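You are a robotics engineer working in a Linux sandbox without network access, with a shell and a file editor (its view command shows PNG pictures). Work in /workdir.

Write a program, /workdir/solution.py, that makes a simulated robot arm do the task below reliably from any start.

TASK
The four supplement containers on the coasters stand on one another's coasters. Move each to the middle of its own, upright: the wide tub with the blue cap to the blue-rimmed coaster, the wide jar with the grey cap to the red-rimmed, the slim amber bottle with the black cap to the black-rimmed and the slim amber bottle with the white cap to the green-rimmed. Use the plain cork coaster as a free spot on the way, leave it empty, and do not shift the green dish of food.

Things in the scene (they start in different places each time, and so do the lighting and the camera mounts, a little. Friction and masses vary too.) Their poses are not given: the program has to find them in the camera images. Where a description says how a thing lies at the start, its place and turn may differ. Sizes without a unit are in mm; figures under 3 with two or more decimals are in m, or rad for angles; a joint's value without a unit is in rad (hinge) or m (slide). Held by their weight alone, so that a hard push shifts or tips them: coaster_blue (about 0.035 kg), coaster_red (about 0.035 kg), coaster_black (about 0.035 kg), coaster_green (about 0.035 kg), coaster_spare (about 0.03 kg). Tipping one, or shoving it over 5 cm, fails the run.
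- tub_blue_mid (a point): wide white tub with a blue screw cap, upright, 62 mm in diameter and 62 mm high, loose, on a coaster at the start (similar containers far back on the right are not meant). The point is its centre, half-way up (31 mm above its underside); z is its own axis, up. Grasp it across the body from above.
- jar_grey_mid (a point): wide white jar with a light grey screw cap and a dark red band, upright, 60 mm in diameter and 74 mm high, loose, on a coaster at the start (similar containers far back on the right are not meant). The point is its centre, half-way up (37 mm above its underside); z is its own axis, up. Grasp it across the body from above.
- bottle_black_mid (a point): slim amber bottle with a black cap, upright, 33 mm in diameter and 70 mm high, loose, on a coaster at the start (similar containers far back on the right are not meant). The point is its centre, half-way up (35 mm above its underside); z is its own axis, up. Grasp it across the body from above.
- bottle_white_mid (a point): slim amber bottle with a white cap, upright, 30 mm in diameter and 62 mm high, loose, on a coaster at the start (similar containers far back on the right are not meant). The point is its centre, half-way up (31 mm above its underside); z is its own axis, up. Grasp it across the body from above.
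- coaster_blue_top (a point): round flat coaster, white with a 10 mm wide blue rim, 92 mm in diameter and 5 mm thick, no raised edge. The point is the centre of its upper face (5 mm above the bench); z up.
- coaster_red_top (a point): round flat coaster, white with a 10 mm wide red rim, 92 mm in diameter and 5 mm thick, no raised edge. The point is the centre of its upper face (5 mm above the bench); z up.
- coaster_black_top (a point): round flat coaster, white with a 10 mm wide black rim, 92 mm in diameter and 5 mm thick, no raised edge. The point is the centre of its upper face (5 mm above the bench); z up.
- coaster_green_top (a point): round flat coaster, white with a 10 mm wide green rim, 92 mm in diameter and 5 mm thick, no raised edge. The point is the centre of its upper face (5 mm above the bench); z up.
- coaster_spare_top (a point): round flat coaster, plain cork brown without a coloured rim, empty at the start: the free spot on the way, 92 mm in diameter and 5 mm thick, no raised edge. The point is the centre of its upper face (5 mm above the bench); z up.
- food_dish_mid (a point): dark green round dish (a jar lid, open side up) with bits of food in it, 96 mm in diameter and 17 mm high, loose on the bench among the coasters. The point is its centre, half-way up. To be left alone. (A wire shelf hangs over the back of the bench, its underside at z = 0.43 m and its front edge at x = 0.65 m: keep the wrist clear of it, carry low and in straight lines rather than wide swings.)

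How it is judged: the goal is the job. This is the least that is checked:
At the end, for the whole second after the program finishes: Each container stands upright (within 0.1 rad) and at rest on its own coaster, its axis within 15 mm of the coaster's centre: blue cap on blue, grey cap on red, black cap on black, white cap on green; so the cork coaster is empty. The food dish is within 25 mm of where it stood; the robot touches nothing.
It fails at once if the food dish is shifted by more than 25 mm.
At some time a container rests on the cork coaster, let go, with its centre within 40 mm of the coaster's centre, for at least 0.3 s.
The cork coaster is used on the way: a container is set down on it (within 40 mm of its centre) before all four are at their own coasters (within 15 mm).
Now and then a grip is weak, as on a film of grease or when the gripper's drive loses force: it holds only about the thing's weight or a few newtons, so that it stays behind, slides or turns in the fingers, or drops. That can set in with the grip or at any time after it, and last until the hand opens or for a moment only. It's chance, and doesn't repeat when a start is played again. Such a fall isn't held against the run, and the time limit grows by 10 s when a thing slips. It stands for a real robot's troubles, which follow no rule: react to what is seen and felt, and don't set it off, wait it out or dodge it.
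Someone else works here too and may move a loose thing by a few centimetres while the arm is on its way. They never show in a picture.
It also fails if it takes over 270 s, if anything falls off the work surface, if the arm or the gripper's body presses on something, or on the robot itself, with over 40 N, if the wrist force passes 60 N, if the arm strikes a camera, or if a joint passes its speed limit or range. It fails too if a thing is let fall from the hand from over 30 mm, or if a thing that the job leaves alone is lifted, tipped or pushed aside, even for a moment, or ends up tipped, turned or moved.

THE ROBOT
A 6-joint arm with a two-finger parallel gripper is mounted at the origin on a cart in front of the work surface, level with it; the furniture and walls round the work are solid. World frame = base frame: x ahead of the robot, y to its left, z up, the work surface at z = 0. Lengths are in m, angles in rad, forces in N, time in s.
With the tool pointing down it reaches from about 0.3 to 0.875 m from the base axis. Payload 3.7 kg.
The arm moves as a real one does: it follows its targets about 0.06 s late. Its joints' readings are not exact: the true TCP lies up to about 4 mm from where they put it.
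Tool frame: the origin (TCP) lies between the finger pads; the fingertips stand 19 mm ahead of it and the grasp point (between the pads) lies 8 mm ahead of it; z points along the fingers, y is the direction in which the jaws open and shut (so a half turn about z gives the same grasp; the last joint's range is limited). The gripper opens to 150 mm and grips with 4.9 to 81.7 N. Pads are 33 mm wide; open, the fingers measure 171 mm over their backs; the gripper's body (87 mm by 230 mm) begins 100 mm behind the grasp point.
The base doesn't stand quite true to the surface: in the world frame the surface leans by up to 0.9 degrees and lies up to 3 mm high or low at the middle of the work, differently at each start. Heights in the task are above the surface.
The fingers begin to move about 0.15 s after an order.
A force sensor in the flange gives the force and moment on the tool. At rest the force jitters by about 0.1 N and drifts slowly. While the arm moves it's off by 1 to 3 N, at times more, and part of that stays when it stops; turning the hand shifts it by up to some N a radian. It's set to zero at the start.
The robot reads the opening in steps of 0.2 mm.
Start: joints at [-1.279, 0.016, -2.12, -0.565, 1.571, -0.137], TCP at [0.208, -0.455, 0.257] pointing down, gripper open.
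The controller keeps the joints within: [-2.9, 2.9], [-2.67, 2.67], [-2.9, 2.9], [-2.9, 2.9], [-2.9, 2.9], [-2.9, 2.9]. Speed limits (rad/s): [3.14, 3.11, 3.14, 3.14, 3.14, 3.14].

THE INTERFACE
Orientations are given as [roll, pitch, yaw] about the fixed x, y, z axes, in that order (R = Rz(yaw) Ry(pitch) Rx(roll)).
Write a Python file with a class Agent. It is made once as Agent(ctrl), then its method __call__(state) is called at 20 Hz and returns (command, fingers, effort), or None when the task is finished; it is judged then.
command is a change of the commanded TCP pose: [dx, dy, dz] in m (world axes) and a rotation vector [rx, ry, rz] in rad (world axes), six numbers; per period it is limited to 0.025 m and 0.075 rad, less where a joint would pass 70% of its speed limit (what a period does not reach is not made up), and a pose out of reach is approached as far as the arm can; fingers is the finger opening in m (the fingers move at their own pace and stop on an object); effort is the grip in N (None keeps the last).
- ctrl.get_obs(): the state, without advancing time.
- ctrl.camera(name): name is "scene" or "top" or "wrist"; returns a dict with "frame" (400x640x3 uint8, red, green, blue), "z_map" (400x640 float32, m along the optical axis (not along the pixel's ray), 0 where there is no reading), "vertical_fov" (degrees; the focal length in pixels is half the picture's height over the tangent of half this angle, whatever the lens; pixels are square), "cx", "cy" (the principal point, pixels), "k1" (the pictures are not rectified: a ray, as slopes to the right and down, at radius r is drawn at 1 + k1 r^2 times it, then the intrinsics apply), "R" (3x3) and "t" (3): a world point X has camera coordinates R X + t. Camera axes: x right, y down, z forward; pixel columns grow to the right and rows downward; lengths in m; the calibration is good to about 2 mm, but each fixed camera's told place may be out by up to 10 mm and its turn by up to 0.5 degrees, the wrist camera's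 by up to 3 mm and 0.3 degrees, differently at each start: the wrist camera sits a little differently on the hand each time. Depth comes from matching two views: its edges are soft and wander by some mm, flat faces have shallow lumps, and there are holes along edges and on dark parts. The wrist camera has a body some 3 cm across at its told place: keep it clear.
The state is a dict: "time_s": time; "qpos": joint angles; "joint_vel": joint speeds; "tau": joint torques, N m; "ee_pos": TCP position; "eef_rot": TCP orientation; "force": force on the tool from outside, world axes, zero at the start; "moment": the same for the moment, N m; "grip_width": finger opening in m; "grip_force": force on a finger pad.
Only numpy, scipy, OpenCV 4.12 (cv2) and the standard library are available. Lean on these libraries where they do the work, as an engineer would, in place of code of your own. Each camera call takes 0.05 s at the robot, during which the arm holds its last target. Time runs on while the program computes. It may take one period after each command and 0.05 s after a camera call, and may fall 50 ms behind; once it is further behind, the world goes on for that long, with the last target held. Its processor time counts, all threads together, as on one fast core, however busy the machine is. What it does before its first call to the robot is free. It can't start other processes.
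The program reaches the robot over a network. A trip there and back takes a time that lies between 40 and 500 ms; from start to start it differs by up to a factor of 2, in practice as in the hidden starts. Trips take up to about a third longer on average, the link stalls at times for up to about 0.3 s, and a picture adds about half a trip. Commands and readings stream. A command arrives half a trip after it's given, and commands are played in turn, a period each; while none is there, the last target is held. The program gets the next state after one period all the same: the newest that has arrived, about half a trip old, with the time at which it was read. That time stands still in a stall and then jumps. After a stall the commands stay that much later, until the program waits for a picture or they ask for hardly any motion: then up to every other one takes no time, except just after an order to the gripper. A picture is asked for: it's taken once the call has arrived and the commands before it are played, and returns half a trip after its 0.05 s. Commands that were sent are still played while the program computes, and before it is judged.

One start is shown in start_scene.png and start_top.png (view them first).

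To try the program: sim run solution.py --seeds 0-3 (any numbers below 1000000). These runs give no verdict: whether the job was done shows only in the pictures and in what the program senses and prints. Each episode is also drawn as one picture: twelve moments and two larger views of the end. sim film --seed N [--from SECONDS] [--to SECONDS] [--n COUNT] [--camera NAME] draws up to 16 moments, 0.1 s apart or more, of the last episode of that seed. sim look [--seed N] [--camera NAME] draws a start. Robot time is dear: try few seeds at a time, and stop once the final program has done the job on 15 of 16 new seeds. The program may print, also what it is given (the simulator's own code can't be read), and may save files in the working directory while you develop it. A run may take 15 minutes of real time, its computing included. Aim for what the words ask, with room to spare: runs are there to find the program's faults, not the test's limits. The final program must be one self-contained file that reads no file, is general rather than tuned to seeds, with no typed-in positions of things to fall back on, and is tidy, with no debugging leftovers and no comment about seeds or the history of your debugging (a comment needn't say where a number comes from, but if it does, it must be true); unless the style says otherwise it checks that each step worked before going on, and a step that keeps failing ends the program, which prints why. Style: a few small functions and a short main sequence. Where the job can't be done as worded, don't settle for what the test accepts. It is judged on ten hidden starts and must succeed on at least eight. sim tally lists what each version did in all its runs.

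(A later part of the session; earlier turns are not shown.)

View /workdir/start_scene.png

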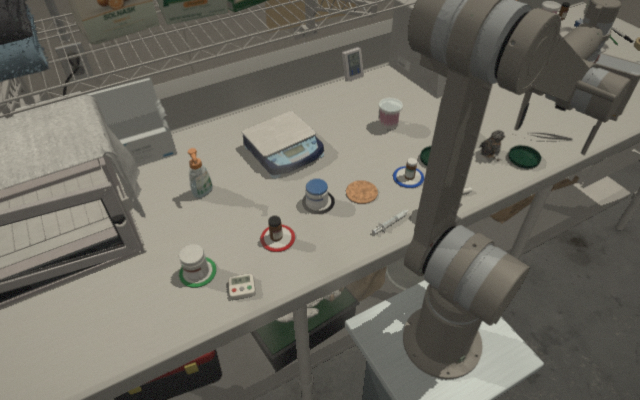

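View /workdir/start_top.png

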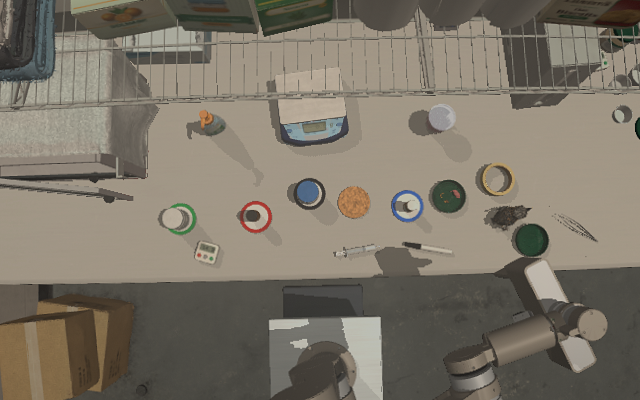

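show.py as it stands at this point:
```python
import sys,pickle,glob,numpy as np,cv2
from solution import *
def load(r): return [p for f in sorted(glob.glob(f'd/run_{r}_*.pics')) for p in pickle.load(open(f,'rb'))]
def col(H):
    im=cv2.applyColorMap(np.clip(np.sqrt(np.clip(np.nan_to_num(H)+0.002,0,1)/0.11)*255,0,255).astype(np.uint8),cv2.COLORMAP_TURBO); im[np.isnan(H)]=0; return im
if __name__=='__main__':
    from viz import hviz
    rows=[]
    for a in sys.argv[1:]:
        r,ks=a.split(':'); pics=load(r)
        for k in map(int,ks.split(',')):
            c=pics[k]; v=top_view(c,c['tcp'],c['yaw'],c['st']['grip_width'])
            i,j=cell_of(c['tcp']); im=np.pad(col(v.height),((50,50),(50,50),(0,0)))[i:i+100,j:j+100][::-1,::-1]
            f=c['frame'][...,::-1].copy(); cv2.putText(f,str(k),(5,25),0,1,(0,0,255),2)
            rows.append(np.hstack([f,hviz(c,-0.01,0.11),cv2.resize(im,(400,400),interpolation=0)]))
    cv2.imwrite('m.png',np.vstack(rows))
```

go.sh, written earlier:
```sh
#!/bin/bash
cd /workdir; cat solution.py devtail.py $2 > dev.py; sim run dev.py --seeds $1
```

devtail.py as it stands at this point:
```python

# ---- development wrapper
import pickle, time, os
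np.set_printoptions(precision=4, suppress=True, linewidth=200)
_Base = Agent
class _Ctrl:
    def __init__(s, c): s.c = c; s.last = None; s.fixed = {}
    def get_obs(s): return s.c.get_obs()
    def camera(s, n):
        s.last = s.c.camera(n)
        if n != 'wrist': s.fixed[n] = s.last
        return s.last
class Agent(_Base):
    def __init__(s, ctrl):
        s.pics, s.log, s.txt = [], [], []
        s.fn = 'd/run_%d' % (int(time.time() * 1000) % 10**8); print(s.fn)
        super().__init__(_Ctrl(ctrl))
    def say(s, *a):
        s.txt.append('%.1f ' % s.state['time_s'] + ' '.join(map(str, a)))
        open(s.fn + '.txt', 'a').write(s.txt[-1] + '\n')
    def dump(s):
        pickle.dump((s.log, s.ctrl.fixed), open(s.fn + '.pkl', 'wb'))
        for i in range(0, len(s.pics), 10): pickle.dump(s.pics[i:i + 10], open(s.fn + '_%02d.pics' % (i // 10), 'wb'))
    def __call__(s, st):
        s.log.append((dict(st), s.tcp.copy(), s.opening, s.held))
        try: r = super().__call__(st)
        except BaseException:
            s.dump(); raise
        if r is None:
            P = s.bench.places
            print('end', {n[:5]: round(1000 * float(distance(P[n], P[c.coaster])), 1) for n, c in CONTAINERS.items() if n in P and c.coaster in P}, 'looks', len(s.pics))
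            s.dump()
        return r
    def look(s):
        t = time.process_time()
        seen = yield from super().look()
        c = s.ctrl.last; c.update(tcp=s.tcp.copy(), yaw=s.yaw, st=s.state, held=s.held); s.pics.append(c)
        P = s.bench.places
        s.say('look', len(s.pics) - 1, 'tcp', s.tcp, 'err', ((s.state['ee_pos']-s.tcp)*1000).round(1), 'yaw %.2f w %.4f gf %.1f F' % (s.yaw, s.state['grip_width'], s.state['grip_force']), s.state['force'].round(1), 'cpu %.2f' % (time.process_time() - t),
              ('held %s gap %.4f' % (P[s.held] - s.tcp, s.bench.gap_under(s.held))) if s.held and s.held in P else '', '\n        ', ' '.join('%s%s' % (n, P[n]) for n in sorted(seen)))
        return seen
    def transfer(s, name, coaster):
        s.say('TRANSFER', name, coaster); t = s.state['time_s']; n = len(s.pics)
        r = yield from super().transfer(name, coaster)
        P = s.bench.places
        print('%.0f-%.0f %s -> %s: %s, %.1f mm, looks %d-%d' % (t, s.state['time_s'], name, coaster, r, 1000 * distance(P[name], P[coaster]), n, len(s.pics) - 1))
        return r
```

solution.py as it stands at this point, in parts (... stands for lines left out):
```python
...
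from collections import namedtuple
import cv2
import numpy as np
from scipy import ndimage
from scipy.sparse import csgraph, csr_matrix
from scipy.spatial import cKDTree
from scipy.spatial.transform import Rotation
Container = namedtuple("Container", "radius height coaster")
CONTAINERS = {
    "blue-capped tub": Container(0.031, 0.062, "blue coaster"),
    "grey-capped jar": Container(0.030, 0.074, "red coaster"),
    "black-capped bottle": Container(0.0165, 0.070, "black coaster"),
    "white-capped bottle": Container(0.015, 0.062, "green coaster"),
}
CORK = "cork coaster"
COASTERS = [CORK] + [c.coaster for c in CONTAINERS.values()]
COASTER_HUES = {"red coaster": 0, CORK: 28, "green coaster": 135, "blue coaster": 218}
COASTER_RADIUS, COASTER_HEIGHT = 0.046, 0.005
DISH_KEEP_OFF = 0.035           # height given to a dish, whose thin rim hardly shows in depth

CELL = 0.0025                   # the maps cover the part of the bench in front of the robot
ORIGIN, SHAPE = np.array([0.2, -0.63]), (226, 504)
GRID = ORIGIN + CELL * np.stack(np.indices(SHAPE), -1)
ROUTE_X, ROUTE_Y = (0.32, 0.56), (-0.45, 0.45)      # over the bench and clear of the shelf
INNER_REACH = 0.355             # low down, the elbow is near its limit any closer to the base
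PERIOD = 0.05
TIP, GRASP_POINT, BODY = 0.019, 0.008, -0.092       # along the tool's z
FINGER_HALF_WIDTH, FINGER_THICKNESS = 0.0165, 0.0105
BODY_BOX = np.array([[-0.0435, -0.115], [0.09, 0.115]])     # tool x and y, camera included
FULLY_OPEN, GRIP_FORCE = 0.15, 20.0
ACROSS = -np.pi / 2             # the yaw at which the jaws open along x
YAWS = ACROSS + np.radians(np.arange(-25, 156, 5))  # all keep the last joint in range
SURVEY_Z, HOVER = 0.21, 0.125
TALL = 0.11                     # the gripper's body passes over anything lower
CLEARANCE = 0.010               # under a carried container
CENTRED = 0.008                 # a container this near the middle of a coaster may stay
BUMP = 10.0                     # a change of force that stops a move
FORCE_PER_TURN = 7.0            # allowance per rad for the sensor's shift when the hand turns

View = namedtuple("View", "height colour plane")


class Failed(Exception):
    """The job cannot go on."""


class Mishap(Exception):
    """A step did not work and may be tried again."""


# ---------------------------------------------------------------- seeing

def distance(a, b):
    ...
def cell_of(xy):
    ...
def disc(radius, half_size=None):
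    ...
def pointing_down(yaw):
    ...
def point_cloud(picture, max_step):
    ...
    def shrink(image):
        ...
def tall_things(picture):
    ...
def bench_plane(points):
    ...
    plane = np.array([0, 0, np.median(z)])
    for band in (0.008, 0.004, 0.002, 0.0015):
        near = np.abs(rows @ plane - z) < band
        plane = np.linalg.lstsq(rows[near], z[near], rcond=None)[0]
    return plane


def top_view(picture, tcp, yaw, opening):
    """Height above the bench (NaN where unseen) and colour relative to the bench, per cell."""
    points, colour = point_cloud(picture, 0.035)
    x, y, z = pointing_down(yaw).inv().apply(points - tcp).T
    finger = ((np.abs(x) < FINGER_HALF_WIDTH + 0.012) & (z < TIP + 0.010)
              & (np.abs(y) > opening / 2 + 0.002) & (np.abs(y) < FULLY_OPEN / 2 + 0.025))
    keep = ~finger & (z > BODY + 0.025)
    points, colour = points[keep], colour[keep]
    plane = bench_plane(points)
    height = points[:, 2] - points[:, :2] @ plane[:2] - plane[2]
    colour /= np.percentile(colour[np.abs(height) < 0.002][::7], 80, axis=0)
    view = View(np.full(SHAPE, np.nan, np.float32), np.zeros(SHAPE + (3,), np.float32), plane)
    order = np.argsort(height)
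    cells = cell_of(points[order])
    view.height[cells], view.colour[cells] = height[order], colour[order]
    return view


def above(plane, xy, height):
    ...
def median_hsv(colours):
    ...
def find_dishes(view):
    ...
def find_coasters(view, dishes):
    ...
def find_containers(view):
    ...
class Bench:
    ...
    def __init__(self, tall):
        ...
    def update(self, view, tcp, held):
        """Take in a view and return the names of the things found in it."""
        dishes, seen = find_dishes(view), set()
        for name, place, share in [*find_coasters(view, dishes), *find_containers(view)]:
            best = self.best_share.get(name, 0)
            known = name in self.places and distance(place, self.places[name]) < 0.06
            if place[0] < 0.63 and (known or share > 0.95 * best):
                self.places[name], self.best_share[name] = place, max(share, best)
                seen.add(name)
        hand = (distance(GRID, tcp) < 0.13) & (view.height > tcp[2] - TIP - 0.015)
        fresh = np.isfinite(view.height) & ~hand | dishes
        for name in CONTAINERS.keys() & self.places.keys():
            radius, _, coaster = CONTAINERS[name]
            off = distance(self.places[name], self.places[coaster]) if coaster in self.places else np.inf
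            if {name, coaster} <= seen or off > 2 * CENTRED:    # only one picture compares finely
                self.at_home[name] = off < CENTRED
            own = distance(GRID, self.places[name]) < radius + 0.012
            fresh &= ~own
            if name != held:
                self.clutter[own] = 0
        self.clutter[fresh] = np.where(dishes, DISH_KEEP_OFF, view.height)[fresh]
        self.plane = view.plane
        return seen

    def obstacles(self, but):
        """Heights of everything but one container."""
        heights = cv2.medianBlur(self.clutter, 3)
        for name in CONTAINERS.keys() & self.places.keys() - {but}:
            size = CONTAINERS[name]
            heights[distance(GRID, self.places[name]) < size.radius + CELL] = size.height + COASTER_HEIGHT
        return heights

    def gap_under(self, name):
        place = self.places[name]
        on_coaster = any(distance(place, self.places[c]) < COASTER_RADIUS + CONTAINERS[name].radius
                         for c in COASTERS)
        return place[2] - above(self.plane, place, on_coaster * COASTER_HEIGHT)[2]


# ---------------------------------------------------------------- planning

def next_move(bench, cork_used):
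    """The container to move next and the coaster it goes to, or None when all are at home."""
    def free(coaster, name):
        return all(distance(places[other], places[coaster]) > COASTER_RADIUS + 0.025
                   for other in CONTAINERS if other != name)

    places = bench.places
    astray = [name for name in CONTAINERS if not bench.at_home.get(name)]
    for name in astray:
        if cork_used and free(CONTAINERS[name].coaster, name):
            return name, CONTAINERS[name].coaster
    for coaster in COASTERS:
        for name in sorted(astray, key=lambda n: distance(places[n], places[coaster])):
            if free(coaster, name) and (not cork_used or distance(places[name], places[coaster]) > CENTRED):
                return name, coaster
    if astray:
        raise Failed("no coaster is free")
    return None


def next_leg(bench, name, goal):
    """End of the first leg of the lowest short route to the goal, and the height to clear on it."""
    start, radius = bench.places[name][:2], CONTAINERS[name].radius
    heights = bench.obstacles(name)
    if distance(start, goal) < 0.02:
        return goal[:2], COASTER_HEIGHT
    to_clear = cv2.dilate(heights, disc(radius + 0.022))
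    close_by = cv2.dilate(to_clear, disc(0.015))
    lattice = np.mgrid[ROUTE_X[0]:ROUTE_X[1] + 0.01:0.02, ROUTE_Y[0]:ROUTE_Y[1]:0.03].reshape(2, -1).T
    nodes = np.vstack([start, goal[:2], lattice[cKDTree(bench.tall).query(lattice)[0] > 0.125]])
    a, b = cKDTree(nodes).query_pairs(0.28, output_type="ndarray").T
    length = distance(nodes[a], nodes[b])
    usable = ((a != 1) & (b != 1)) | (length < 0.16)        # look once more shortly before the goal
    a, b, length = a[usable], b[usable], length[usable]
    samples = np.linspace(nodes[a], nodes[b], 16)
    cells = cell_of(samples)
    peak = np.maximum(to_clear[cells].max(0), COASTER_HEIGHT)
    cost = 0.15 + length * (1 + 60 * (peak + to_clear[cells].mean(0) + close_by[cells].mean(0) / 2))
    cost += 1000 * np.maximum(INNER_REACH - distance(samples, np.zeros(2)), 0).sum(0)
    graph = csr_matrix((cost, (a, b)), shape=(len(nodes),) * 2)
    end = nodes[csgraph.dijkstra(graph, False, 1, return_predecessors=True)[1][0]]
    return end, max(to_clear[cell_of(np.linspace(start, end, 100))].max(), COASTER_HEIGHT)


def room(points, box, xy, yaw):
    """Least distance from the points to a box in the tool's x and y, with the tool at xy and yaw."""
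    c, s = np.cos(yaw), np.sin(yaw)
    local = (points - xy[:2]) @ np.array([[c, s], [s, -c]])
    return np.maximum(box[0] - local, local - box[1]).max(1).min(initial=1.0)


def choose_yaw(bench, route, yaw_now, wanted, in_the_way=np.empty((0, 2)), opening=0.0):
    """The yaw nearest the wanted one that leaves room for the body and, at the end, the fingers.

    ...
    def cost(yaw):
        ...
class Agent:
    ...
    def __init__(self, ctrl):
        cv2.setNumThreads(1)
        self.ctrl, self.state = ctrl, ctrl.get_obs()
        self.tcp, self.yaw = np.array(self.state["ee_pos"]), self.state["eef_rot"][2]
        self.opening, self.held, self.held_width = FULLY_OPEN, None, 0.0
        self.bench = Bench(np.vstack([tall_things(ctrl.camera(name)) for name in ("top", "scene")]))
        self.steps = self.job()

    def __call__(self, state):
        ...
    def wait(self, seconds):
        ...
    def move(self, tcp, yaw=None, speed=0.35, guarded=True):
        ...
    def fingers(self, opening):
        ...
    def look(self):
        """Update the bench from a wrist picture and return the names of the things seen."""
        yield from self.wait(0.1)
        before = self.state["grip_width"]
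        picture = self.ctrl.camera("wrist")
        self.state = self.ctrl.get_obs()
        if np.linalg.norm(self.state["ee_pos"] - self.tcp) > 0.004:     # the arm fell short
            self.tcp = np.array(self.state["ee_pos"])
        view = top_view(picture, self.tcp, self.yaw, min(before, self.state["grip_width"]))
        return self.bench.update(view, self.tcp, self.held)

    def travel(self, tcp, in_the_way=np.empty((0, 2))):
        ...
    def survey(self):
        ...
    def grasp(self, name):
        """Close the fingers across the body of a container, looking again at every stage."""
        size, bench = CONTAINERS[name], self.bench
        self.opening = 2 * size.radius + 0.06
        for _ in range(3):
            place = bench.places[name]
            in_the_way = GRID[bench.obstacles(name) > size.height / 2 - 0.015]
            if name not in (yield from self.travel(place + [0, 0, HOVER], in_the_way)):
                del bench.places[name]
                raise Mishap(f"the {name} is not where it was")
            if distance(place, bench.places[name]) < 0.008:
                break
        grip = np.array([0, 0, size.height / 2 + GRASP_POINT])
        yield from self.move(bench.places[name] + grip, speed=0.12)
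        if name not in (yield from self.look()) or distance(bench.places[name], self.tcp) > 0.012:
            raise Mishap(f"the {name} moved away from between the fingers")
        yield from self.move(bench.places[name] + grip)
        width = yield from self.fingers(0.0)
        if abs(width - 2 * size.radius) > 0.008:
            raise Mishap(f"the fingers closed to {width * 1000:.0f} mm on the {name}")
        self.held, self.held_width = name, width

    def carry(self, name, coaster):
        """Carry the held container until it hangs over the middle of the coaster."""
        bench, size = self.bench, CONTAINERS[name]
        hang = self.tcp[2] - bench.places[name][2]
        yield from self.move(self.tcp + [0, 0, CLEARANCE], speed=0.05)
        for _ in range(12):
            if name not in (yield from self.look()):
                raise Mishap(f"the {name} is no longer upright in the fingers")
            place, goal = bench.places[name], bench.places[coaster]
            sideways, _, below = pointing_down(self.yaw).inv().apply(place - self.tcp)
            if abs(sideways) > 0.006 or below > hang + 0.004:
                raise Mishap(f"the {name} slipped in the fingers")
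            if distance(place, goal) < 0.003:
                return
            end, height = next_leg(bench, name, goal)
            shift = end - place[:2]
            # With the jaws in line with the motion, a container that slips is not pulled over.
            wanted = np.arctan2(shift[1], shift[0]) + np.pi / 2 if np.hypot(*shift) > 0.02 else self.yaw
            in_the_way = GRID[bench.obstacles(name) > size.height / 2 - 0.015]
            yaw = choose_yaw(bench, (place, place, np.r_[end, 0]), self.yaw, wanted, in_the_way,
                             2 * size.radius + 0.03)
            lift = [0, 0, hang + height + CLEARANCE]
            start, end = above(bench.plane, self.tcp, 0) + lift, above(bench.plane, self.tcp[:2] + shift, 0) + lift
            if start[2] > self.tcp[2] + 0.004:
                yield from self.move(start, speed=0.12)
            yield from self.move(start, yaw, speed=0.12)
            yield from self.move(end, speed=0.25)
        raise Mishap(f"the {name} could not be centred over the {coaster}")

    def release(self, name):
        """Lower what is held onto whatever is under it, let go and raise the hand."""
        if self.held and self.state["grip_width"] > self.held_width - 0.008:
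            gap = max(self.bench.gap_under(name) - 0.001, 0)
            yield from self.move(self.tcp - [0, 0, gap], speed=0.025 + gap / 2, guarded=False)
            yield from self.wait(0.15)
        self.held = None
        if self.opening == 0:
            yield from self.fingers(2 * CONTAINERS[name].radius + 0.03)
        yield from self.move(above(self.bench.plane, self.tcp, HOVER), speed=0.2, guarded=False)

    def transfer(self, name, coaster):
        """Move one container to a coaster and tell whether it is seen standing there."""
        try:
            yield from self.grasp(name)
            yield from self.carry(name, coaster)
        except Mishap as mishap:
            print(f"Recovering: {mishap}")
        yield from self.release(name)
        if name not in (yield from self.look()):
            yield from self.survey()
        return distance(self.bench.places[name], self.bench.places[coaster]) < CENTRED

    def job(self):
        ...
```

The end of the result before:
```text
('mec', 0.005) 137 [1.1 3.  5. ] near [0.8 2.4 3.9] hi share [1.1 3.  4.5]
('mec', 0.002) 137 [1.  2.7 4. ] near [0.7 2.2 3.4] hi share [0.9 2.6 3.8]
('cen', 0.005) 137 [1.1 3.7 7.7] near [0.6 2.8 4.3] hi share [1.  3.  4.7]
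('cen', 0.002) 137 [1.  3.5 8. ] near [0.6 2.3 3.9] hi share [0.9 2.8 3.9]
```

```bash
cd /workdir; python3 - <<'E'
s=open('solution.py').read()
def rep(a,b):
    global s
    assert s.count(a)==1,a
    s=s.replace(a,b)
rep("class Mishap(Exception):","class Mishap(Failed):")
rep("(np.abs(y) > opening / 2 + 0.002)","(np.abs(y) > between_fingers / 2)")
rep("def top_view(picture, tcp, yaw, opening):","def top_view(picture, tcp, yaw, between_fingers):")
rep("""        view = top_view(picture, self.tcp, self.yaw, min(before, self.state["grip_width"]))
""","""        between_fingers = min(before, self.state["grip_width"]) + (0.004 if self.held else -0.016)
        view = top_view(picture, self.tcp, self.yaw, between_fingers)
""")
a=s.index("def next_leg"); b=s.index("def room")
s=s[:a]+'''def next_leg(bench, name, goal):
    """End of the first leg of the lowest short route to the goal, and the height to clear on it.

    The last legs are short, so that a container that has slid down cannot shove the coaster far.
    """
    start, goal, (radius, height, _) = bench.places[name][:2], goal[:2], CONTAINERS[name]
    if distance(start, goal) < radius + 0.015:
        return goal, COASTER_HEIGHT
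    heights = bench.obstacles(name)
    under_fingers = cv2.dilate(heights, disc(radius + 0.024)) - (height / 2 - 0.015)
    to_clear = np.maximum(cv2.dilate(heights, disc(radius + 0.012)), under_fingers)
    close_by = cv2.dilate(to_clear, disc(0.02))
    lattice = np.mgrid[ROUTE_X[0]:ROUTE_X[1] + 0.01:0.02, ROUTE_Y[0]:ROUTE_Y[1]:0.03].reshape(2, -1).T
    nodes = np.vstack([goal, start, lattice[cKDTree(bench.tall).query(lattice)[0] > 0.125]])
    a, b = cKDTree(nodes).query_pairs(0.28, output_type="ndarray").T
    samples, length = np.linspace(nodes[a], nodes[b], 16), distance(nodes[a], nodes[b])
    cells = cell_of(samples)
    peak = np.maximum(to_clear[cells].max(0), COASTER_HEIGHT)
    cost = 0.15 + length * (1 + 60 * (peak + to_clear[cells].mean(0) + close_by[cells].mean(0) / 2))
    cost += 0.15 * (to_clear[cells][[0, -1]] > 0.004).sum(0)    # rather stop over bare bench
    cost += 10 * ((a == 0) & (length > 0.16))
    cost += 1000 * np.maximum(INNER_REACH - distance(samples, np.zeros(2)), 0).sum(0)
    graph = csr_matrix((cost, (a, b)), shape=(len(nodes),) * 2)
    following = csgraph.dijkstra(graph, directed=False, indices=0, return_predecessors=True)[1][1]
    end = nodes[following] if following > 0 else goal + (start - goal) * (radius + 0.008) / distance(start, goal)
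    return end, max(to_clear[cell_of(np.linspace(start, end, 100))].max(), COASTER_HEIGHT)


'''+s[b:]
rep("DISH_KEEP_OFF = 0.035 ","DISH_KEEP_OFF = 0.025 ")
rep("if np.hypot(*shift) > 0.02 else","if np.hypot(*shift) > 0.015 else")
a=s.index("        if name not in (yield from self.look()):\n            yield from self.survey()")
s=s[:a]+'''        if not {name, coaster} <= (yield from self.look()) and name not in self.bench.places:
            pass
'''
s=s[:a]+'''        seen = yield from self.look()
        arrived = name in seen and distance(self.bench.places[name], self.bench.places[coaster]) < CENTRED
        if name not in seen or (arrived and coaster not in seen):
            yield from self.survey()
        return distance(self.bench.places[name], self.bench.places[coaster]) < CENTRED

    def sort(self):
        """Move containers until none is known to be astray."""
        failures = 0
        for _ in range(16):
            move = next_move(self.bench, self.cork_used)
            if not move:
                return
            done = yield from self.transfer(*move)
            self.cork_used |= done and move[1] == CORK
            failures = 0 if done else failures + 1
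            if failures == 4:
                raise Failed("four tries in a row failed, the last to put the %s on the %s" % move)
        raise Failed("the containers keep leaving their coasters")

    def job(self):
        yield from self.survey()
        yield from self.sort()
        yield from self.survey()        # check the result, and put right what has been disturbed
        yield from self.sort()
        print("All four containers stand on their own coasters.")
'''
rep("        self.steps = self.job()","        self.cork_used, self.steps = False, self.job()")
open('solution.py','w').write(s)
s=open('devtail.py').read()
rep("""        seen = yield from super().look()
""","""        old = dict(s.bench.places)
        seen = yield from super().look()
        for n in seen & old.keys():
            if n != s.held and distance(old[n], s.bench.places[n]) > 0.012: print('   jump t=%.0f look %d' % (s.state['time_s'], len(s.pics)), n, old[n], s.bench.places[n])
        if s.held and s.state['grip_force'] < 17: print('   weak t=%.0f' % s.state['time_s'], s.state['grip_force'])
""")
open('devtail.py','w').write(s)
E
cat > inject.py <<'E'

_Dev = Agent
class Agent(_Dev):
    """Loosens the fingers at a random moment of every other carry."""
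    rng = np.random.default_rng(); n_grips = 0; count = None; was = None; n_inj = 0
    def __call__(s, st):
        r = super().__call__(st)
        if r is None: return r
        if s.held and not s.was:
            s.n_grips += 1; s.count = int(s.rng.integers(12, 90)) if s.n_grips % 2 and s.n_inj < 5 else None
        s.was = s.held
        if s.held and s.count is not None:
            s.count -= 1
            if s.count == 0: s.n_inj += 1; print('   INJECT t=%.1f' % st['time_s'], s.held, s.tcp, np.array(r[0])[[0, 1, 5]] * 20)
            if s.count <= 0: return r[0], s.held_width + 0.002, r[2]
        return r
E
rm d/run_*; ./go.sh 15-17 inject.py
```

```text
seed 15: ran (148.28 s, 2.78 s of it while the program computed)
  peaks (forces smoothed over 0.04 s; joint_speed as a share of its limit): {'wrist_N': 5.77, 'joint_speed': 0.63}
  printed:
    d/run_19980343
       INJECT t=19.3 grey-capped jar [ 0.4678 -0.0067  0.0619] [0.     0.     0.3389]
       weak t=21 0.109778426867706
    Recovering: the grey-capped jar slipped in the fingers
    10-24 grey-capped jar -> cork coaster: False, 122.8 mm, looks 5-9
    24-39 grey-capped jar -> cork coaster: True, 0.5 mm, looks 10-15
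       INJECT t=49.0 white-capped bottle [ 0.4636 -0.0006  0.0558] [ 0.0214 -0.0971  0.    ]
       weak t=50 0.023736561415717006
    Recovering: the white-capped bottle slipped in the fingers
    39-52 white-capped bottle -> green coaster: True, 2.0 mm, looks 16-21
    52-71 grey-capped jar -> red coaster: True, 1.2 mm, looks 22-28
       INJECT t=81.6 black-capped bottle [ 0.5332 -0.0497  0.0596] [-0.0968 -0.2063  0.    ]
       weak t=83 0.0
    Recovering: the black-capped bottle slipped in the fingers
    71-86 black-capped bottle -> cork coaster: False, 95.9 mm, looks 29-34
    86-103 blue-capped tub -> blue coaster: True, 1.0 mm, looks 35-41
       INJECT t=113.5 black-capped bottle [ 0.398  -0.0591  0.0589] [0.     0.     0.7455]
       weak t=118 0.0
    Recovering: the black-capped bottle slipped in the fingers
    103-120 black-capped bottle -> black coaster: False, 291.1 mm, looks 42-47
    120-138 black-capped bottle -> black coaster: True, 0.7 mm, looks 48-54
    All four containers stand on their own coasters.
    end {'blue-': 6.0, 'grey-': 4.2, 'black': 3.6, 'white': 3.0} looks 60
seed 16: ran (197.74 s, 3.52 s of it while the program computed)
  peaks (forces smoothed over 0.04 s; joint_speed as a share of its limit): {'wrist_N': 4.17, 'joint_speed': 0.61}
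  printed:
    d/run_19980662
       INJECT t=20.4 blue-capped tub [0.4829 0.3402 0.0588] [0. 0. 0.]
       weak t=23 0.0
    Recovering: the blue-capped tub slipped in the fingers
    12-26 blue-capped tub -> cork coaster: False, 24.2 mm, looks 5-10
    26-38 blue-capped tub -> cork coaster: True, 0.9 mm, looks 11-15
       INJECT t=50.1 black-capped bottle [0.5588 0.089  0.0654] [0. 0. 0.]
       weak t=51 0.0
       weak t=53 0.0
    Recovering: the black-capped bottle slipped in the fingers
    38-56 black-capped bottle -> black coaster: False, 98.9 mm, looks 16-21
    56-79 blue-capped tub -> blue coaster: True, 1.1 mm, looks 22-29
       INJECT t=91.0 black-capped bottle [0.5152 0.2406 0.0568] [0. 0. 0.]
    79-94 black-capped bottle -> black coaster: True, 0.9 mm, looks 30-35
    94-120 white-capped bottle -> cork coaster: True, 4.5 mm, looks 36-44
       weak t=129 2.3217958640384495
    Recovering: the grey-capped jar slipped in the fingers
    120-132 grey-capped jar -> red coaster: False, 282.8 mm, looks 45-48
    132-150 grey-capped jar -> red coaster: True, 1.3 mm, looks 49-55
       INJECT t=162.2 white-capped bottle [0.3388 0.1495 0.0591] [0.    0.    1.369]
       weak t=166 0.0
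    Recovering: the white-capped bottle slipped in the fingers
    150-169 white-capped bottle -> green coaster: False, 235.1 mm, looks 56-61
    169-185 white-capped bottle -> green coaster: True, 1.1 mm, looks 62-68
    All four containers stand on their own coasters.
    end {'blue-': 3.6, 'grey-': 1.8, 'black': 2.5, 'white': 0.1} looks 74
seed 17: ran (170.04 s, 3.79 s of it while the program computed)
  peaks (forces smoothed over 0.04 s; joint_speed as a share of its limit): {'wrist_N': 5.28, 'joint_speed': 0.67}
  printed:
    d/run_19980658
       INJECT t=22.1 grey-capped jar [ 0.4599 -0.2723  0.0648] [-0.0023 -0.0213  0.    ]
       jump t=24 look 9 cork coaster [ 0.4486 -0.3633  0.0082] [ 0.4449 -0.3996  0.0079]
       weak t=24 0.0
    Recovering: the grey-capped jar slipped in the fingers
    11-26 grey-capped jar -> cork coaster: False, 74.8 mm, looks 5-10
    26-41 grey-capped jar -> cork coaster: True, 2.8 mm, looks 11-16
       INJECT t=48.8 black-capped bottle [ 0.45   -0.0525  0.0642] [0.     0.     1.0063]
       jump t=52 look 20 black coaster [ 0.4736 -0.1706  0.0099] [ 0.4818 -0.1947  0.01  ]
       weak t=52 0.025761149499885505
    Recovering: the black-capped bottle slipped in the fingers
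    41-55 black-capped bottle -> black coaster: False, 59.7 mm, looks 17-21
    55-70 blue-capped tub -> blue coaster: True, 2.0 mm, looks 22-27
       INJECT t=78.7 black-capped bottle [ 0.4537 -0.1417  0.0639] [0.     0.     1.3063]
       jump t=81 look 31 black coaster [ 0.4812 -0.1954  0.0098] [ 0.4978 -0.2236  0.0099]
       weak t=81 0.0273318518435417
    Recovering: the black-capped bottle slipped in the fingers
    70-83 black-capped bottle -> black coaster: False, 59.7 mm, looks 28-32
    83-100 black-capped bottle -> black coaster: True, 2.1 mm, looks 33-38
       INJECT t=110.2 white-capped bottle [0.4612 0.3412 0.0694] [0.     0.     0.0448]
       weak t=112 0.6417637881349947
    Recovering: the white-capped bottle slipped in the fingers
       jump t=115 look 43 white-capped bottle [0.5525 0.2031 0.0111] [0.5413 0.2162 0.0104]
    100-115 white-capped bottle -> green coaster: False, 133.9 mm, looks 39-43
    115-145 grey-capped jar -> red coaster: True, 3.8 mm, looks 44-54
       INJECT t=154.5 white-capped bottle [0.4975 0.1181 0.0651] [ 0.      0.     -0.5696]
       weak t=156 0.025434551644138992
    Recovering: the white-capped bottle slipped in the fingers
    145-159 white-capped bottle -> green coaster: True, 1.9 mm, looks 55-61
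    All four containers stand on their own coasters.
    end {'blue-': 3.4, 'grey-': 3.1, 'black': 7.6, 'white': 2.3} looks 67
seed 15 drawn, picture: /workdir/pics/film_14_15.png
seed 16 drawn, picture: /workdir/pics/film_14_16.png
seed 17 drawn, picture: /workdir/pics/film_14_17.png
3 run
```

```bash
cd /workdir; python3 - <<'E'
import pickle,numpy as np,cv2
from show import *
np.set_printoptions(precision=3,suppress=True,linewidth=200)
log,_=pickle.load(open('/workdir/d/run_19980662.pkl','rb'))
print([(round(l[0]['time_s'],2),round(l[0]['grip_force'],1)) for l in log if 127<l[0]['time_s']<130])
g=np.array([l[0]['grip_force'] for l in log if l[3] and 56<l[0]['time_s']<79]); print(g.min(),g.max())
pics=load('19980658'); rows=[]
for k in [38]+list(range(62,67)):
    c=pics[k]; v=top_view(c,c['tcp'],c['yaw'],c['st']['grip_width']-0.016)
    f=c['frame'][...,::-1].copy(); fo=200/np.tan(np.radians(c['vertical_fov'])/2)
    for n,p,s in [*find_coasters(v,find_dishes(v)),*find_containers(v)]:
        r,h=(CONTAINERS[n].radius,CONTAINERS[n].height) if n in CONTAINERS else (0.046,0)
        if 'black' in n: print(k,n,p,s)
        a=np.linspace(0,6.28,24); X=(p+np.c_[r*np.cos(a),r*np.sin(a),0*a+h])@c['R'].T+c['t']; u=X[:,:2]/X[:,2:]; u*=1+c['k1']*(u**2).sum(1,keepdims=True)
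        for q in u*fo+[c['cx'],c['cy']]: cv2.circle(f,tuple(np.rint(q).astype(int).tolist()),1,(0,255,255),-1)
    rows.append(f)
cv2.imwrite('m.png',np.vstack([np.hstack(rows[i:i+2]) for i in (0,2,4)]))
E
```

View /workdir/m.png

```text
[(127.06, 0.0), (127.13, 0.0), (127.18, 0.0), (127.23, 0.0), (127.29, 0.0), (127.34, 0.0), (127.39, 0.0), (127.45, 19.9), (127.5, 20.0), (127.54, 20.0), (127.59, 20.0), (127.64, 14.9), (127.69, 3.3), (127.74, 2.4), (127.79, 2.3), (127.85, 2.3), (127.9, 2.3), (127.95, 2.3), (127.99, 2.3), (128.04, 2.3), (128.96, 2.3), (129.01, 2.3), (129.06, 2.3), (129.12, 2.3), (129.18, 2.3), (129.22, 2.3), (129.27, 2.3), (129.32, 2.3), (129.37, 2.3), (129.43, 2.3), (129.47, 2.3), (129.53, 2.3), (129.55, 2.3), (129.6, 2.3), (129.65, 2.3), (129.72, 2.3), (129.78, 2.3), (129.82, 2.3), (129.82, 0.0), (129.88, 0.0), (129.93, 0.0)]
19.964373963566686 19.9788965260268
38 black coaster [ 0.498 -0.224  0.01 ] 0.74191254
38 black-capped bottle [ 0.496 -0.224  0.01 ] 0.9304312495615564
65 black coaster [ 0.497 -0.223  0.011] 0.8673392
65 black-capped bottle [ 0.492 -0.223  0.01 ] 0.9549155118113627
66 black coaster [ 0.498 -0.224  0.011] 0.70487905
66 black-capped bottle [ 0.493 -0.23   0.01 ] 0.9652458030645176
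```

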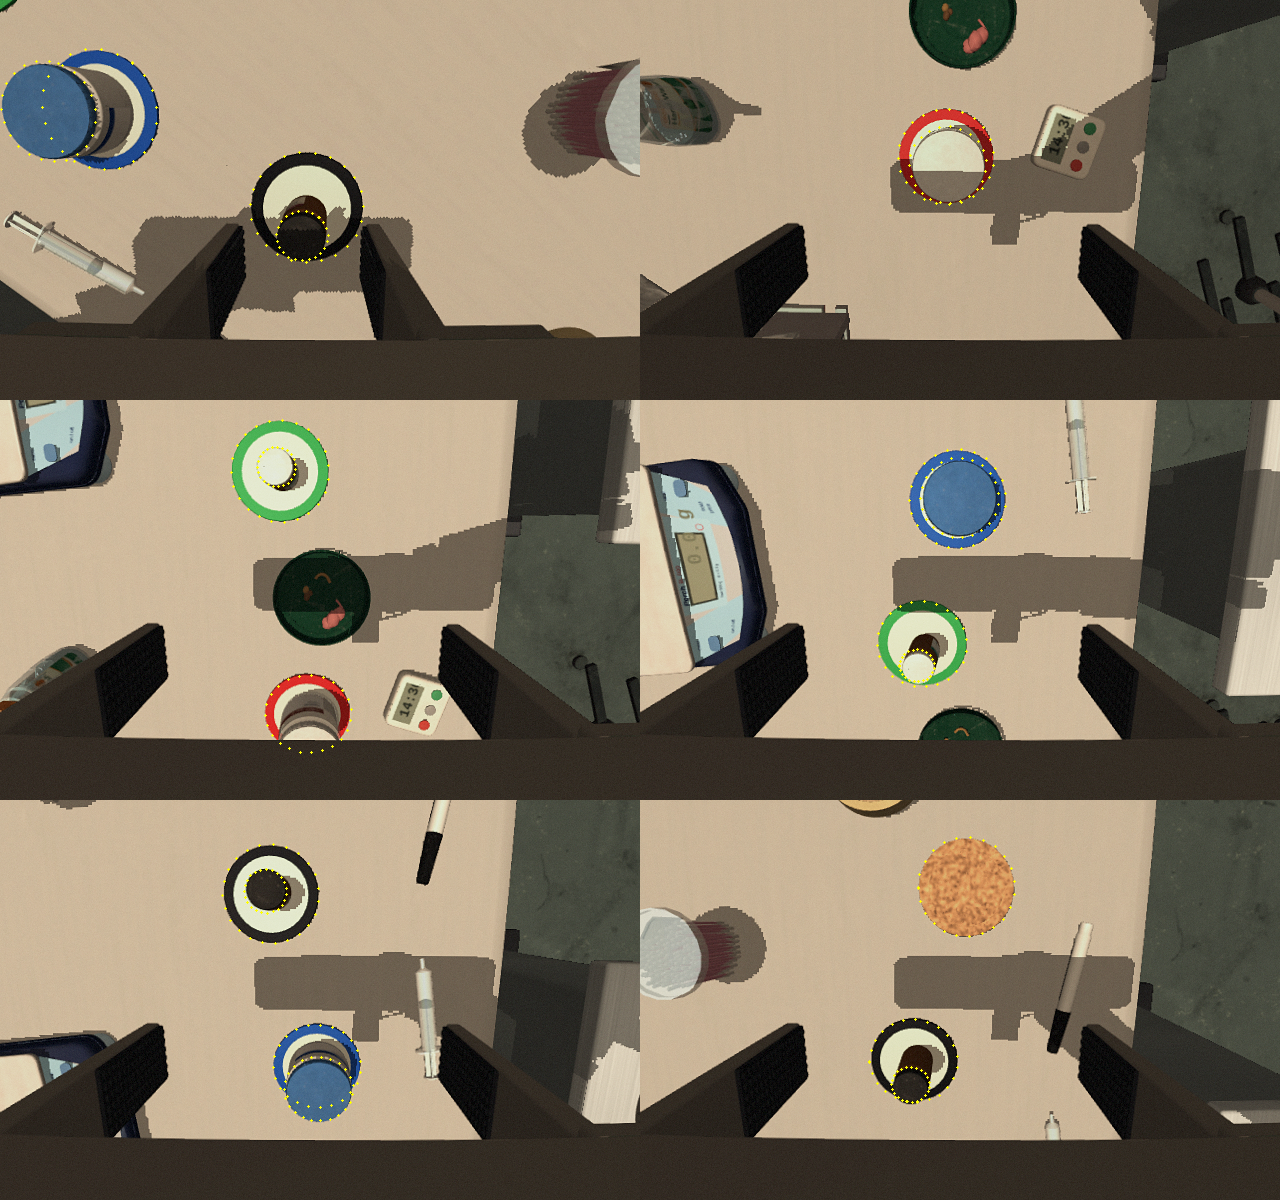

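```bash
cd /workdir; python3 - <<'E'
s=open('solution.py').read()
def rep(a,b):
    global s
    assert s.count(a)==1,a
    s=s.replace(a,b)
rep("""CLEARANCE = 0.010               # under a carried container
""","""CARRY_HEIGHT = 0.021            # of a carried container's underside: just above the dish's rim
CLEARANCE = 0.010               # over anything known to be under a carried container
""")
rep('''"""End of the first leg of the lowest short route to the goal, and the height to clear on it.''','''"""End of the first leg of the lowest short route to the goal, and the height to carry at.''')
rep("        return goal, COASTER_HEIGHT\n","        return goal, CARRY_HEIGHT\n")
rep("].max(), COASTER_HEIGHT)\n\n\ndef room","].max() + CLEARANCE, CARRY_HEIGHT)\n\n\ndef room")
rep("""            off = distance(self.places[name], self.places[coaster]) if coaster in self.places else np.inf
            if {name, coaster} <= seen or off > 2 * CENTRED:    # only one picture compares finely
                self.at_home[name] = off < CENTRED
""","""            if coaster in self.places:
                off = distance(self.places[name], self.places[coaster])
                if {name, coaster} <= seen or off > 2 * CENTRED:    # different views disagree a little
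                    self.at_home[name] = off < CENTRED
""")
rep("""    def gap_under(self, name):
""","""    def in_fingers_way(self, name):
        \"\"\"Places of things that reach up to the fingertips when they hold this container.\"\"\"
        return GRID[self.obstacles(name) > CONTAINERS[name].height / 2 - 0.018]

    def gap_under(self, name):
""")
rep("""            in_the_way = GRID[bench.obstacles(name) > size.height / 2 - 0.015]
            if name not in (yield from self.travel(place + [0, 0, HOVER], in_the_way)):
""","""            if name not in (yield from self.travel(place + [0, 0, HOVER], bench.in_fingers_way(name))):
""")
a=s.index("    def carry("); b=s.index("    def release(")
s=s[:a]+'''    def check_hold(self):
        """Look and feel whether the held container is still where it was gripped."""
        name = self.held
        if name not in (yield from self.look()):
            raise Mishap(f"the {name} is no longer upright between the fingers")
        sideways, _, below = pointing_down(self.yaw).inv().apply(self.bench.places[name] - self.tcp)
        if abs(sideways) > 0.006 or below > grip_height(name) + 0.004:
            raise Mishap(f"the {name} slipped in the fingers")
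        if self.state["grip_force"] < 0.7 * GRIP_FORCE:
            raise Mishap(f"the grip on the {name} went weak")

    def carry_leg(self, end, height):
        """Turn the jaws in line with the leg, so that a slip cannot pull the load over, and go."""
        bench, name = self.bench, self.held
        place = bench.places[name]
        shift = end - place[:2]
        wanted = np.arctan2(shift[1], shift[0]) + np.pi / 2 if np.hypot(*shift) > 0.015 else self.yaw
        yaw = choose_yaw(bench, (place[:2], place[:2], end), self.yaw, wanted,
                         bench.in_fingers_way(name), self.held_width + 0.03)
        start, end = (above(bench.plane, xy, height + grip_height(name))
                      for xy in (self.tcp, self.tcp[:2] + shift))
        turning = abs(yaw - self.yaw) > 0.3
        yield from self.move(start, yaw, speed=0.12)
        if turning:
            yield from self.check_hold()
        yield from self.move(end, speed=0.25)

    def carry(self, name, coaster):
        """Carry the held container until it hangs over the middle of the coaster."""
        yield from self.move(self.tcp + [0, 0, CARRY_HEIGHT - COASTER_HEIGHT], speed=0.05)
        for _ in range(14):
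            yield from self.check_hold()
            if distance(self.bench.places[name], self.bench.places[coaster]) < 0.003:
                return
            yield from self.carry_leg(*next_leg(self.bench, name, self.bench.places[coaster]))
        raise Mishap(f"the {name} could not be centred over the {coaster}")

'''+s[b:]
rep("""        grip = np.array([0, 0, size.height / 2 + GRASP_POINT])
""","""        grip = np.array([0, 0, grip_height(name)])
""")
rep("""def next_move(""",'''def grip_height(name):
    """Height of the TCP over a container's underside when it is gripped half-way up."""
    return CONTAINERS[name].height / 2 + GRASP_POINT


def next_move(''')
open('solution.py','w').write(s)
E
cat >> inject.py <<'E'
    def transfer(s, name, coaster):
        w = s.rng.integers(3)
        if w < 2:
            n = (name, coaster)[w]; a = s.rng.uniform(0, 6.28)
            s.bench.places[n] = s.bench.places[n] + 0.04 * np.array([np.cos(a), np.sin(a), 0]); print('   BELIEF', n)
        return (yield from super().transfer(name, coaster))
E
rm d/run_*; ./go.sh 20,21,24 inject.py
```

```text
seed 20: ran (212.77 s, 3.57 s of it while the program computed)
  peaks (forces smoothed over 0.04 s; joint_speed as a share of its limit): {'wrist_N': 5.69, 'joint_speed': 0.54}
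  printed:
    d/run_20336708
       BELIEF cork coaster
       jump t=14 look 5 cork coaster [ 0.4874 -0.2135  0.0134] [ 0.4814 -0.1738  0.0126]
       INJECT t=22.9 white-capped bottle [ 0.4746 -0.152   0.0671] [0. 0. 0.]
       weak t=24 0.0
    Recovering: the grip on the white-capped bottle went weak
    11-27 white-capped bottle -> cork coaster: False, 25.7 mm, looks 5-10
       BELIEF white-capped bottle
       jump t=31 look 11 white-capped bottle [ 0.5124 -0.1651  0.0127] [ 0.4738 -0.1537  0.0127]
    27-45 white-capped bottle -> cork coaster: True, 4.5 mm, looks 11-17
       INJECT t=54.5 grey-capped jar [ 0.452  -0.3049  0.075 ] [0.     0.     1.2886]
       weak t=56 0.0628152409899485
    Recovering: the grey-capped jar slipped in the fingers
    45-59 grey-capped jar -> red coaster: False, 247.5 mm, looks 18-22
       BELIEF red coaster
       jump t=76 look 30 red coaster [ 0.4768 -0.0417  0.0115] [ 0.4408 -0.0538  0.0116]
    59-86 grey-capped jar -> red coaster: True, 0.9 mm, looks 23-35
       BELIEF black coaster
       INJECT t=97.0 black-capped bottle [0.4559 0.1682 0.0682] [-0.0689 -0.1225  0.    ]
       weak t=99 0.09446046144148568
    Recovering: the black-capped bottle slipped in the fingers
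    86-102 black-capped bottle -> black coaster: False, 346.4 mm, looks 36-41
    102-123 blue-capped tub -> blue coaster: True, 2.7 mm, looks 42-50
       BELIEF black coaster
       INJECT t=133.0 black-capped bottle [0.3601 0.0004 0.0736] [0.     0.     0.8342]
       weak t=134 0.0
    Recovering: the black-capped bottle slipped in the fingers
    123-137 black-capped bottle -> black coaster: False, 377.2 mm, looks 51-56
       BELIEF black coaster
       jump t=150 look 61 black coaster [ 0.5246 -0.3529  0.0137] [ 0.448  -0.3078  0.0135]
    137-158 black-capped bottle -> black coaster: True, 1.9 mm, looks 57-65
       BELIEF green coaster
       INJECT t=168.4 white-capped bottle [ 0.4882 -0.1612  0.0679] [0.0598 0.1077 0.    ]
       weak t=170 0.141881003328308
    Recovering: the white-capped bottle slipped in the fingers
       jump t=173 look 71 white-capped bottle [ 0.5621 -0.0289  0.0084] [ 0.5506 -0.0394  0.0076]
    158-173 white-capped bottle -> green coaster: False, 427.6 mm, looks 66-71
       BELIEF white-capped bottle
       jump t=175 look 72 white-capped bottle [ 0.5118 -0.0492  0.0076] [ 0.5513 -0.04    0.0074]
       jump t=192 look 78 green coaster [0.4602 0.3785 0.0081] [0.4367 0.411  0.0079]
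    173-202 white-capped bottle -> green coaster: True, 1.3 mm, looks 72-82
    All four containers stand on their own coasters.
    end {'blue-': 5.3, 'grey-': 3.5, 'black': 4.0, 'white': 3.4} looks 88
seed 21: ran (218.61 s, 3.64 s of it while the program computed)
  peaks (forces smoothed over 0.04 s; joint_speed as a share of its limit): {'wrist_N': 4.34, 'joint_speed': 0.63}
  printed:
    d/run_20336397
       INJECT t=18.6 blue-capped tub [ 0.5188 -0.3323  0.0669] [0.     0.     1.3507]
       weak t=20 0.06787270647464538
    Recovering: the blue-capped tub slipped in the fingers
    10-22 blue-capped tub -> cork coaster: False, 232.6 mm, looks 5-9
    22-40 blue-capped tub -> cork coaster: True, 1.6 mm, looks 10-18
       BELIEF green coaster
       INJECT t=49.9 white-capped bottle [0.3996 0.1482 0.0644] [ 0.      0.     -0.1189]
       weak t=52 0.0
    Recovering: the white-capped bottle slipped in the fingers
    40-54 white-capped bottle -> green coaster: False, 505.0 mm, looks 19-24
    54-83 blue-capped tub -> blue coaster: True, 2.4 mm, looks 25-38
       BELIEF white-capped bottle
       jump t=86 look 39 white-capped bottle [0.4382 0.1413 0.0049] [0.4001 0.1458 0.0044]
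       INJECT t=93.5 white-capped bottle [0.3976 0.1465 0.0603] [0.     0.     0.9339]
       weak t=96 0.02654202448866272
    Recovering: the white-capped bottle slipped in the fingers
    83-98 white-capped bottle -> green coaster: False, 503.2 mm, looks 39-44
       BELIEF white-capped bottle
       jump t=99 look 45 white-capped bottle [0.4316 0.1311 0.0045] [0.3937 0.145  0.0044]
       jump t=114 look 51 green coaster [ 0.5616 -0.3295  0.0119] [ 0.5213 -0.3321  0.0117]
    98-122 white-capped bottle -> green coaster: True, 1.3 mm, looks 45-55
       BELIEF black-capped bottle
       jump t=124 look 56 black-capped bottle [0.5101 0.0967 0.0087] [0.4867 0.1325 0.009 ]
       INJECT t=129.1 black-capped bottle [0.4875 0.1325 0.068 ] [0. 0. 0.]
       weak t=130 0.0
    Recovering: the grip on the black-capped bottle went weak
    122-133 black-capped bottle -> cork coaster: False, 238.9 mm, looks 56-60
    133-149 black-capped bottle -> cork coaster: True, 2.5 mm, looks 61-68
       BELIEF grey-capped jar
       jump t=152 look 69 grey-capped jar [0.5781 0.2676 0.0075] [0.5384 0.2633 0.0079]
       INJECT t=157.4 grey-capped jar [0.5391 0.2629 0.0688] [0.     0.     0.5244]
       weak t=160 0.0
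    Recovering: the grey-capped jar slipped in the fingers
    149-162 grey-capped jar -> red coaster: False, 145.1 mm, looks 69-74
       BELIEF red coaster
       jump t=165 look 75 red coaster [0.527  0.1195 0.0089] [0.4872 0.129  0.0085]
    162-177 grey-capped jar -> red coaster: True, 1.5 mm, looks 75-81
       weak t=184 10.798724179621786
    Recovering: the grip on the black-capped bottle went weak
    177-187 black-capped bottle -> black coaster: False, 368.6 mm, looks 82-85
    187-209 black-capped bottle -> black coaster: True, 0.8 mm, looks 86-96
    All four containers stand on their own coasters.
    end {'blue-': 2.4, 'grey-': 3.9, 'black': 5.7, 'white': 1.4} looks 102
seed 24: ran (166.62 s, 3.77 s of it while the program computed)
  peaks (forces smoothed over 0.04 s; joint_speed as a share of its limit): {'wrist_N': 4.8, 'joint_speed': 0.57}
  printed:
    d/run_20336260
       INJECT t=21.0 grey-capped jar [0.4412 0.0353 0.0685] [0.     0.     1.0578]
       weak t=23 0.005631323133457045
    Recovering: the grey-capped jar slipped in the fingers
    12-26 grey-capped jar -> cork coaster: False, 145.3 mm, looks 5-9
       BELIEF grey-capped jar
       jump t=29 look 10 grey-capped jar [0.47   0.0453 0.0077] [0.435  0.0256 0.0076]
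    26-44 grey-capped jar -> cork coaster: True, 1.6 mm, looks 10-17
       INJECT t=57.0 black-capped bottle [0.4417 0.0391 0.0599] [0. 0. 0.]
    44-60 black-capped bottle -> black coaster: True, 1.1 mm, looks 18-24
       BELIEF red coaster
       jump t=72 look 29 red coaster [0.5226 0.1521 0.0109] [0.519  0.1938 0.0108]
    60-81 grey-capped jar -> red coaster: True, 2.1 mm, looks 25-33
       BELIEF white-capped bottle
       jump t=84 look 34 white-capped bottle [ 0.5001 -0.2871  0.0048] [ 0.4763 -0.2587  0.0048]
       INJECT t=90.9 white-capped bottle [ 0.4763 -0.2587  0.0597] [0.     0.     1.2791]
       weak t=93 0.07590787360300055
    Recovering: the white-capped bottle slipped in the fingers
    81-96 white-capped bottle -> cork coaster: False, 202.3 mm, looks 34-39
       BELIEF cork coaster
       jump t=106 look 43 cork coaster [ 0.5515 -0.0267  0.0081] [ 0.5458 -0.0677  0.008 ]
    96-118 white-capped bottle -> cork coaster: True, 1.3 mm, looks 40-49
       INJECT t=131.8 blue-capped tub [ 0.4765 -0.2552  0.0598] [0.004  0.0233 0.    ]
       weak t=133 0.11088160565122962
    Recovering: the grip on the blue-capped tub went weak
    118-136 blue-capped tub -> blue coaster: True, 4.8 mm, looks 50-57
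    136-155 white-capped bottle -> green coaster: True, 1.0 mm, looks 58-65
    All four containers stand on their own coasters.
    end {'blue-': 7.0, 'grey-': 4.6, 'black': 2.0, 'white': 3.2} looks 71
seed 20 drawn, picture: /workdir/pics/film_17_20.png
seed 21 drawn, picture: /workdir/pics/film_17_21.png
seed 24 drawn, picture: /workdir/pics/film_17_24.png
3 run
```

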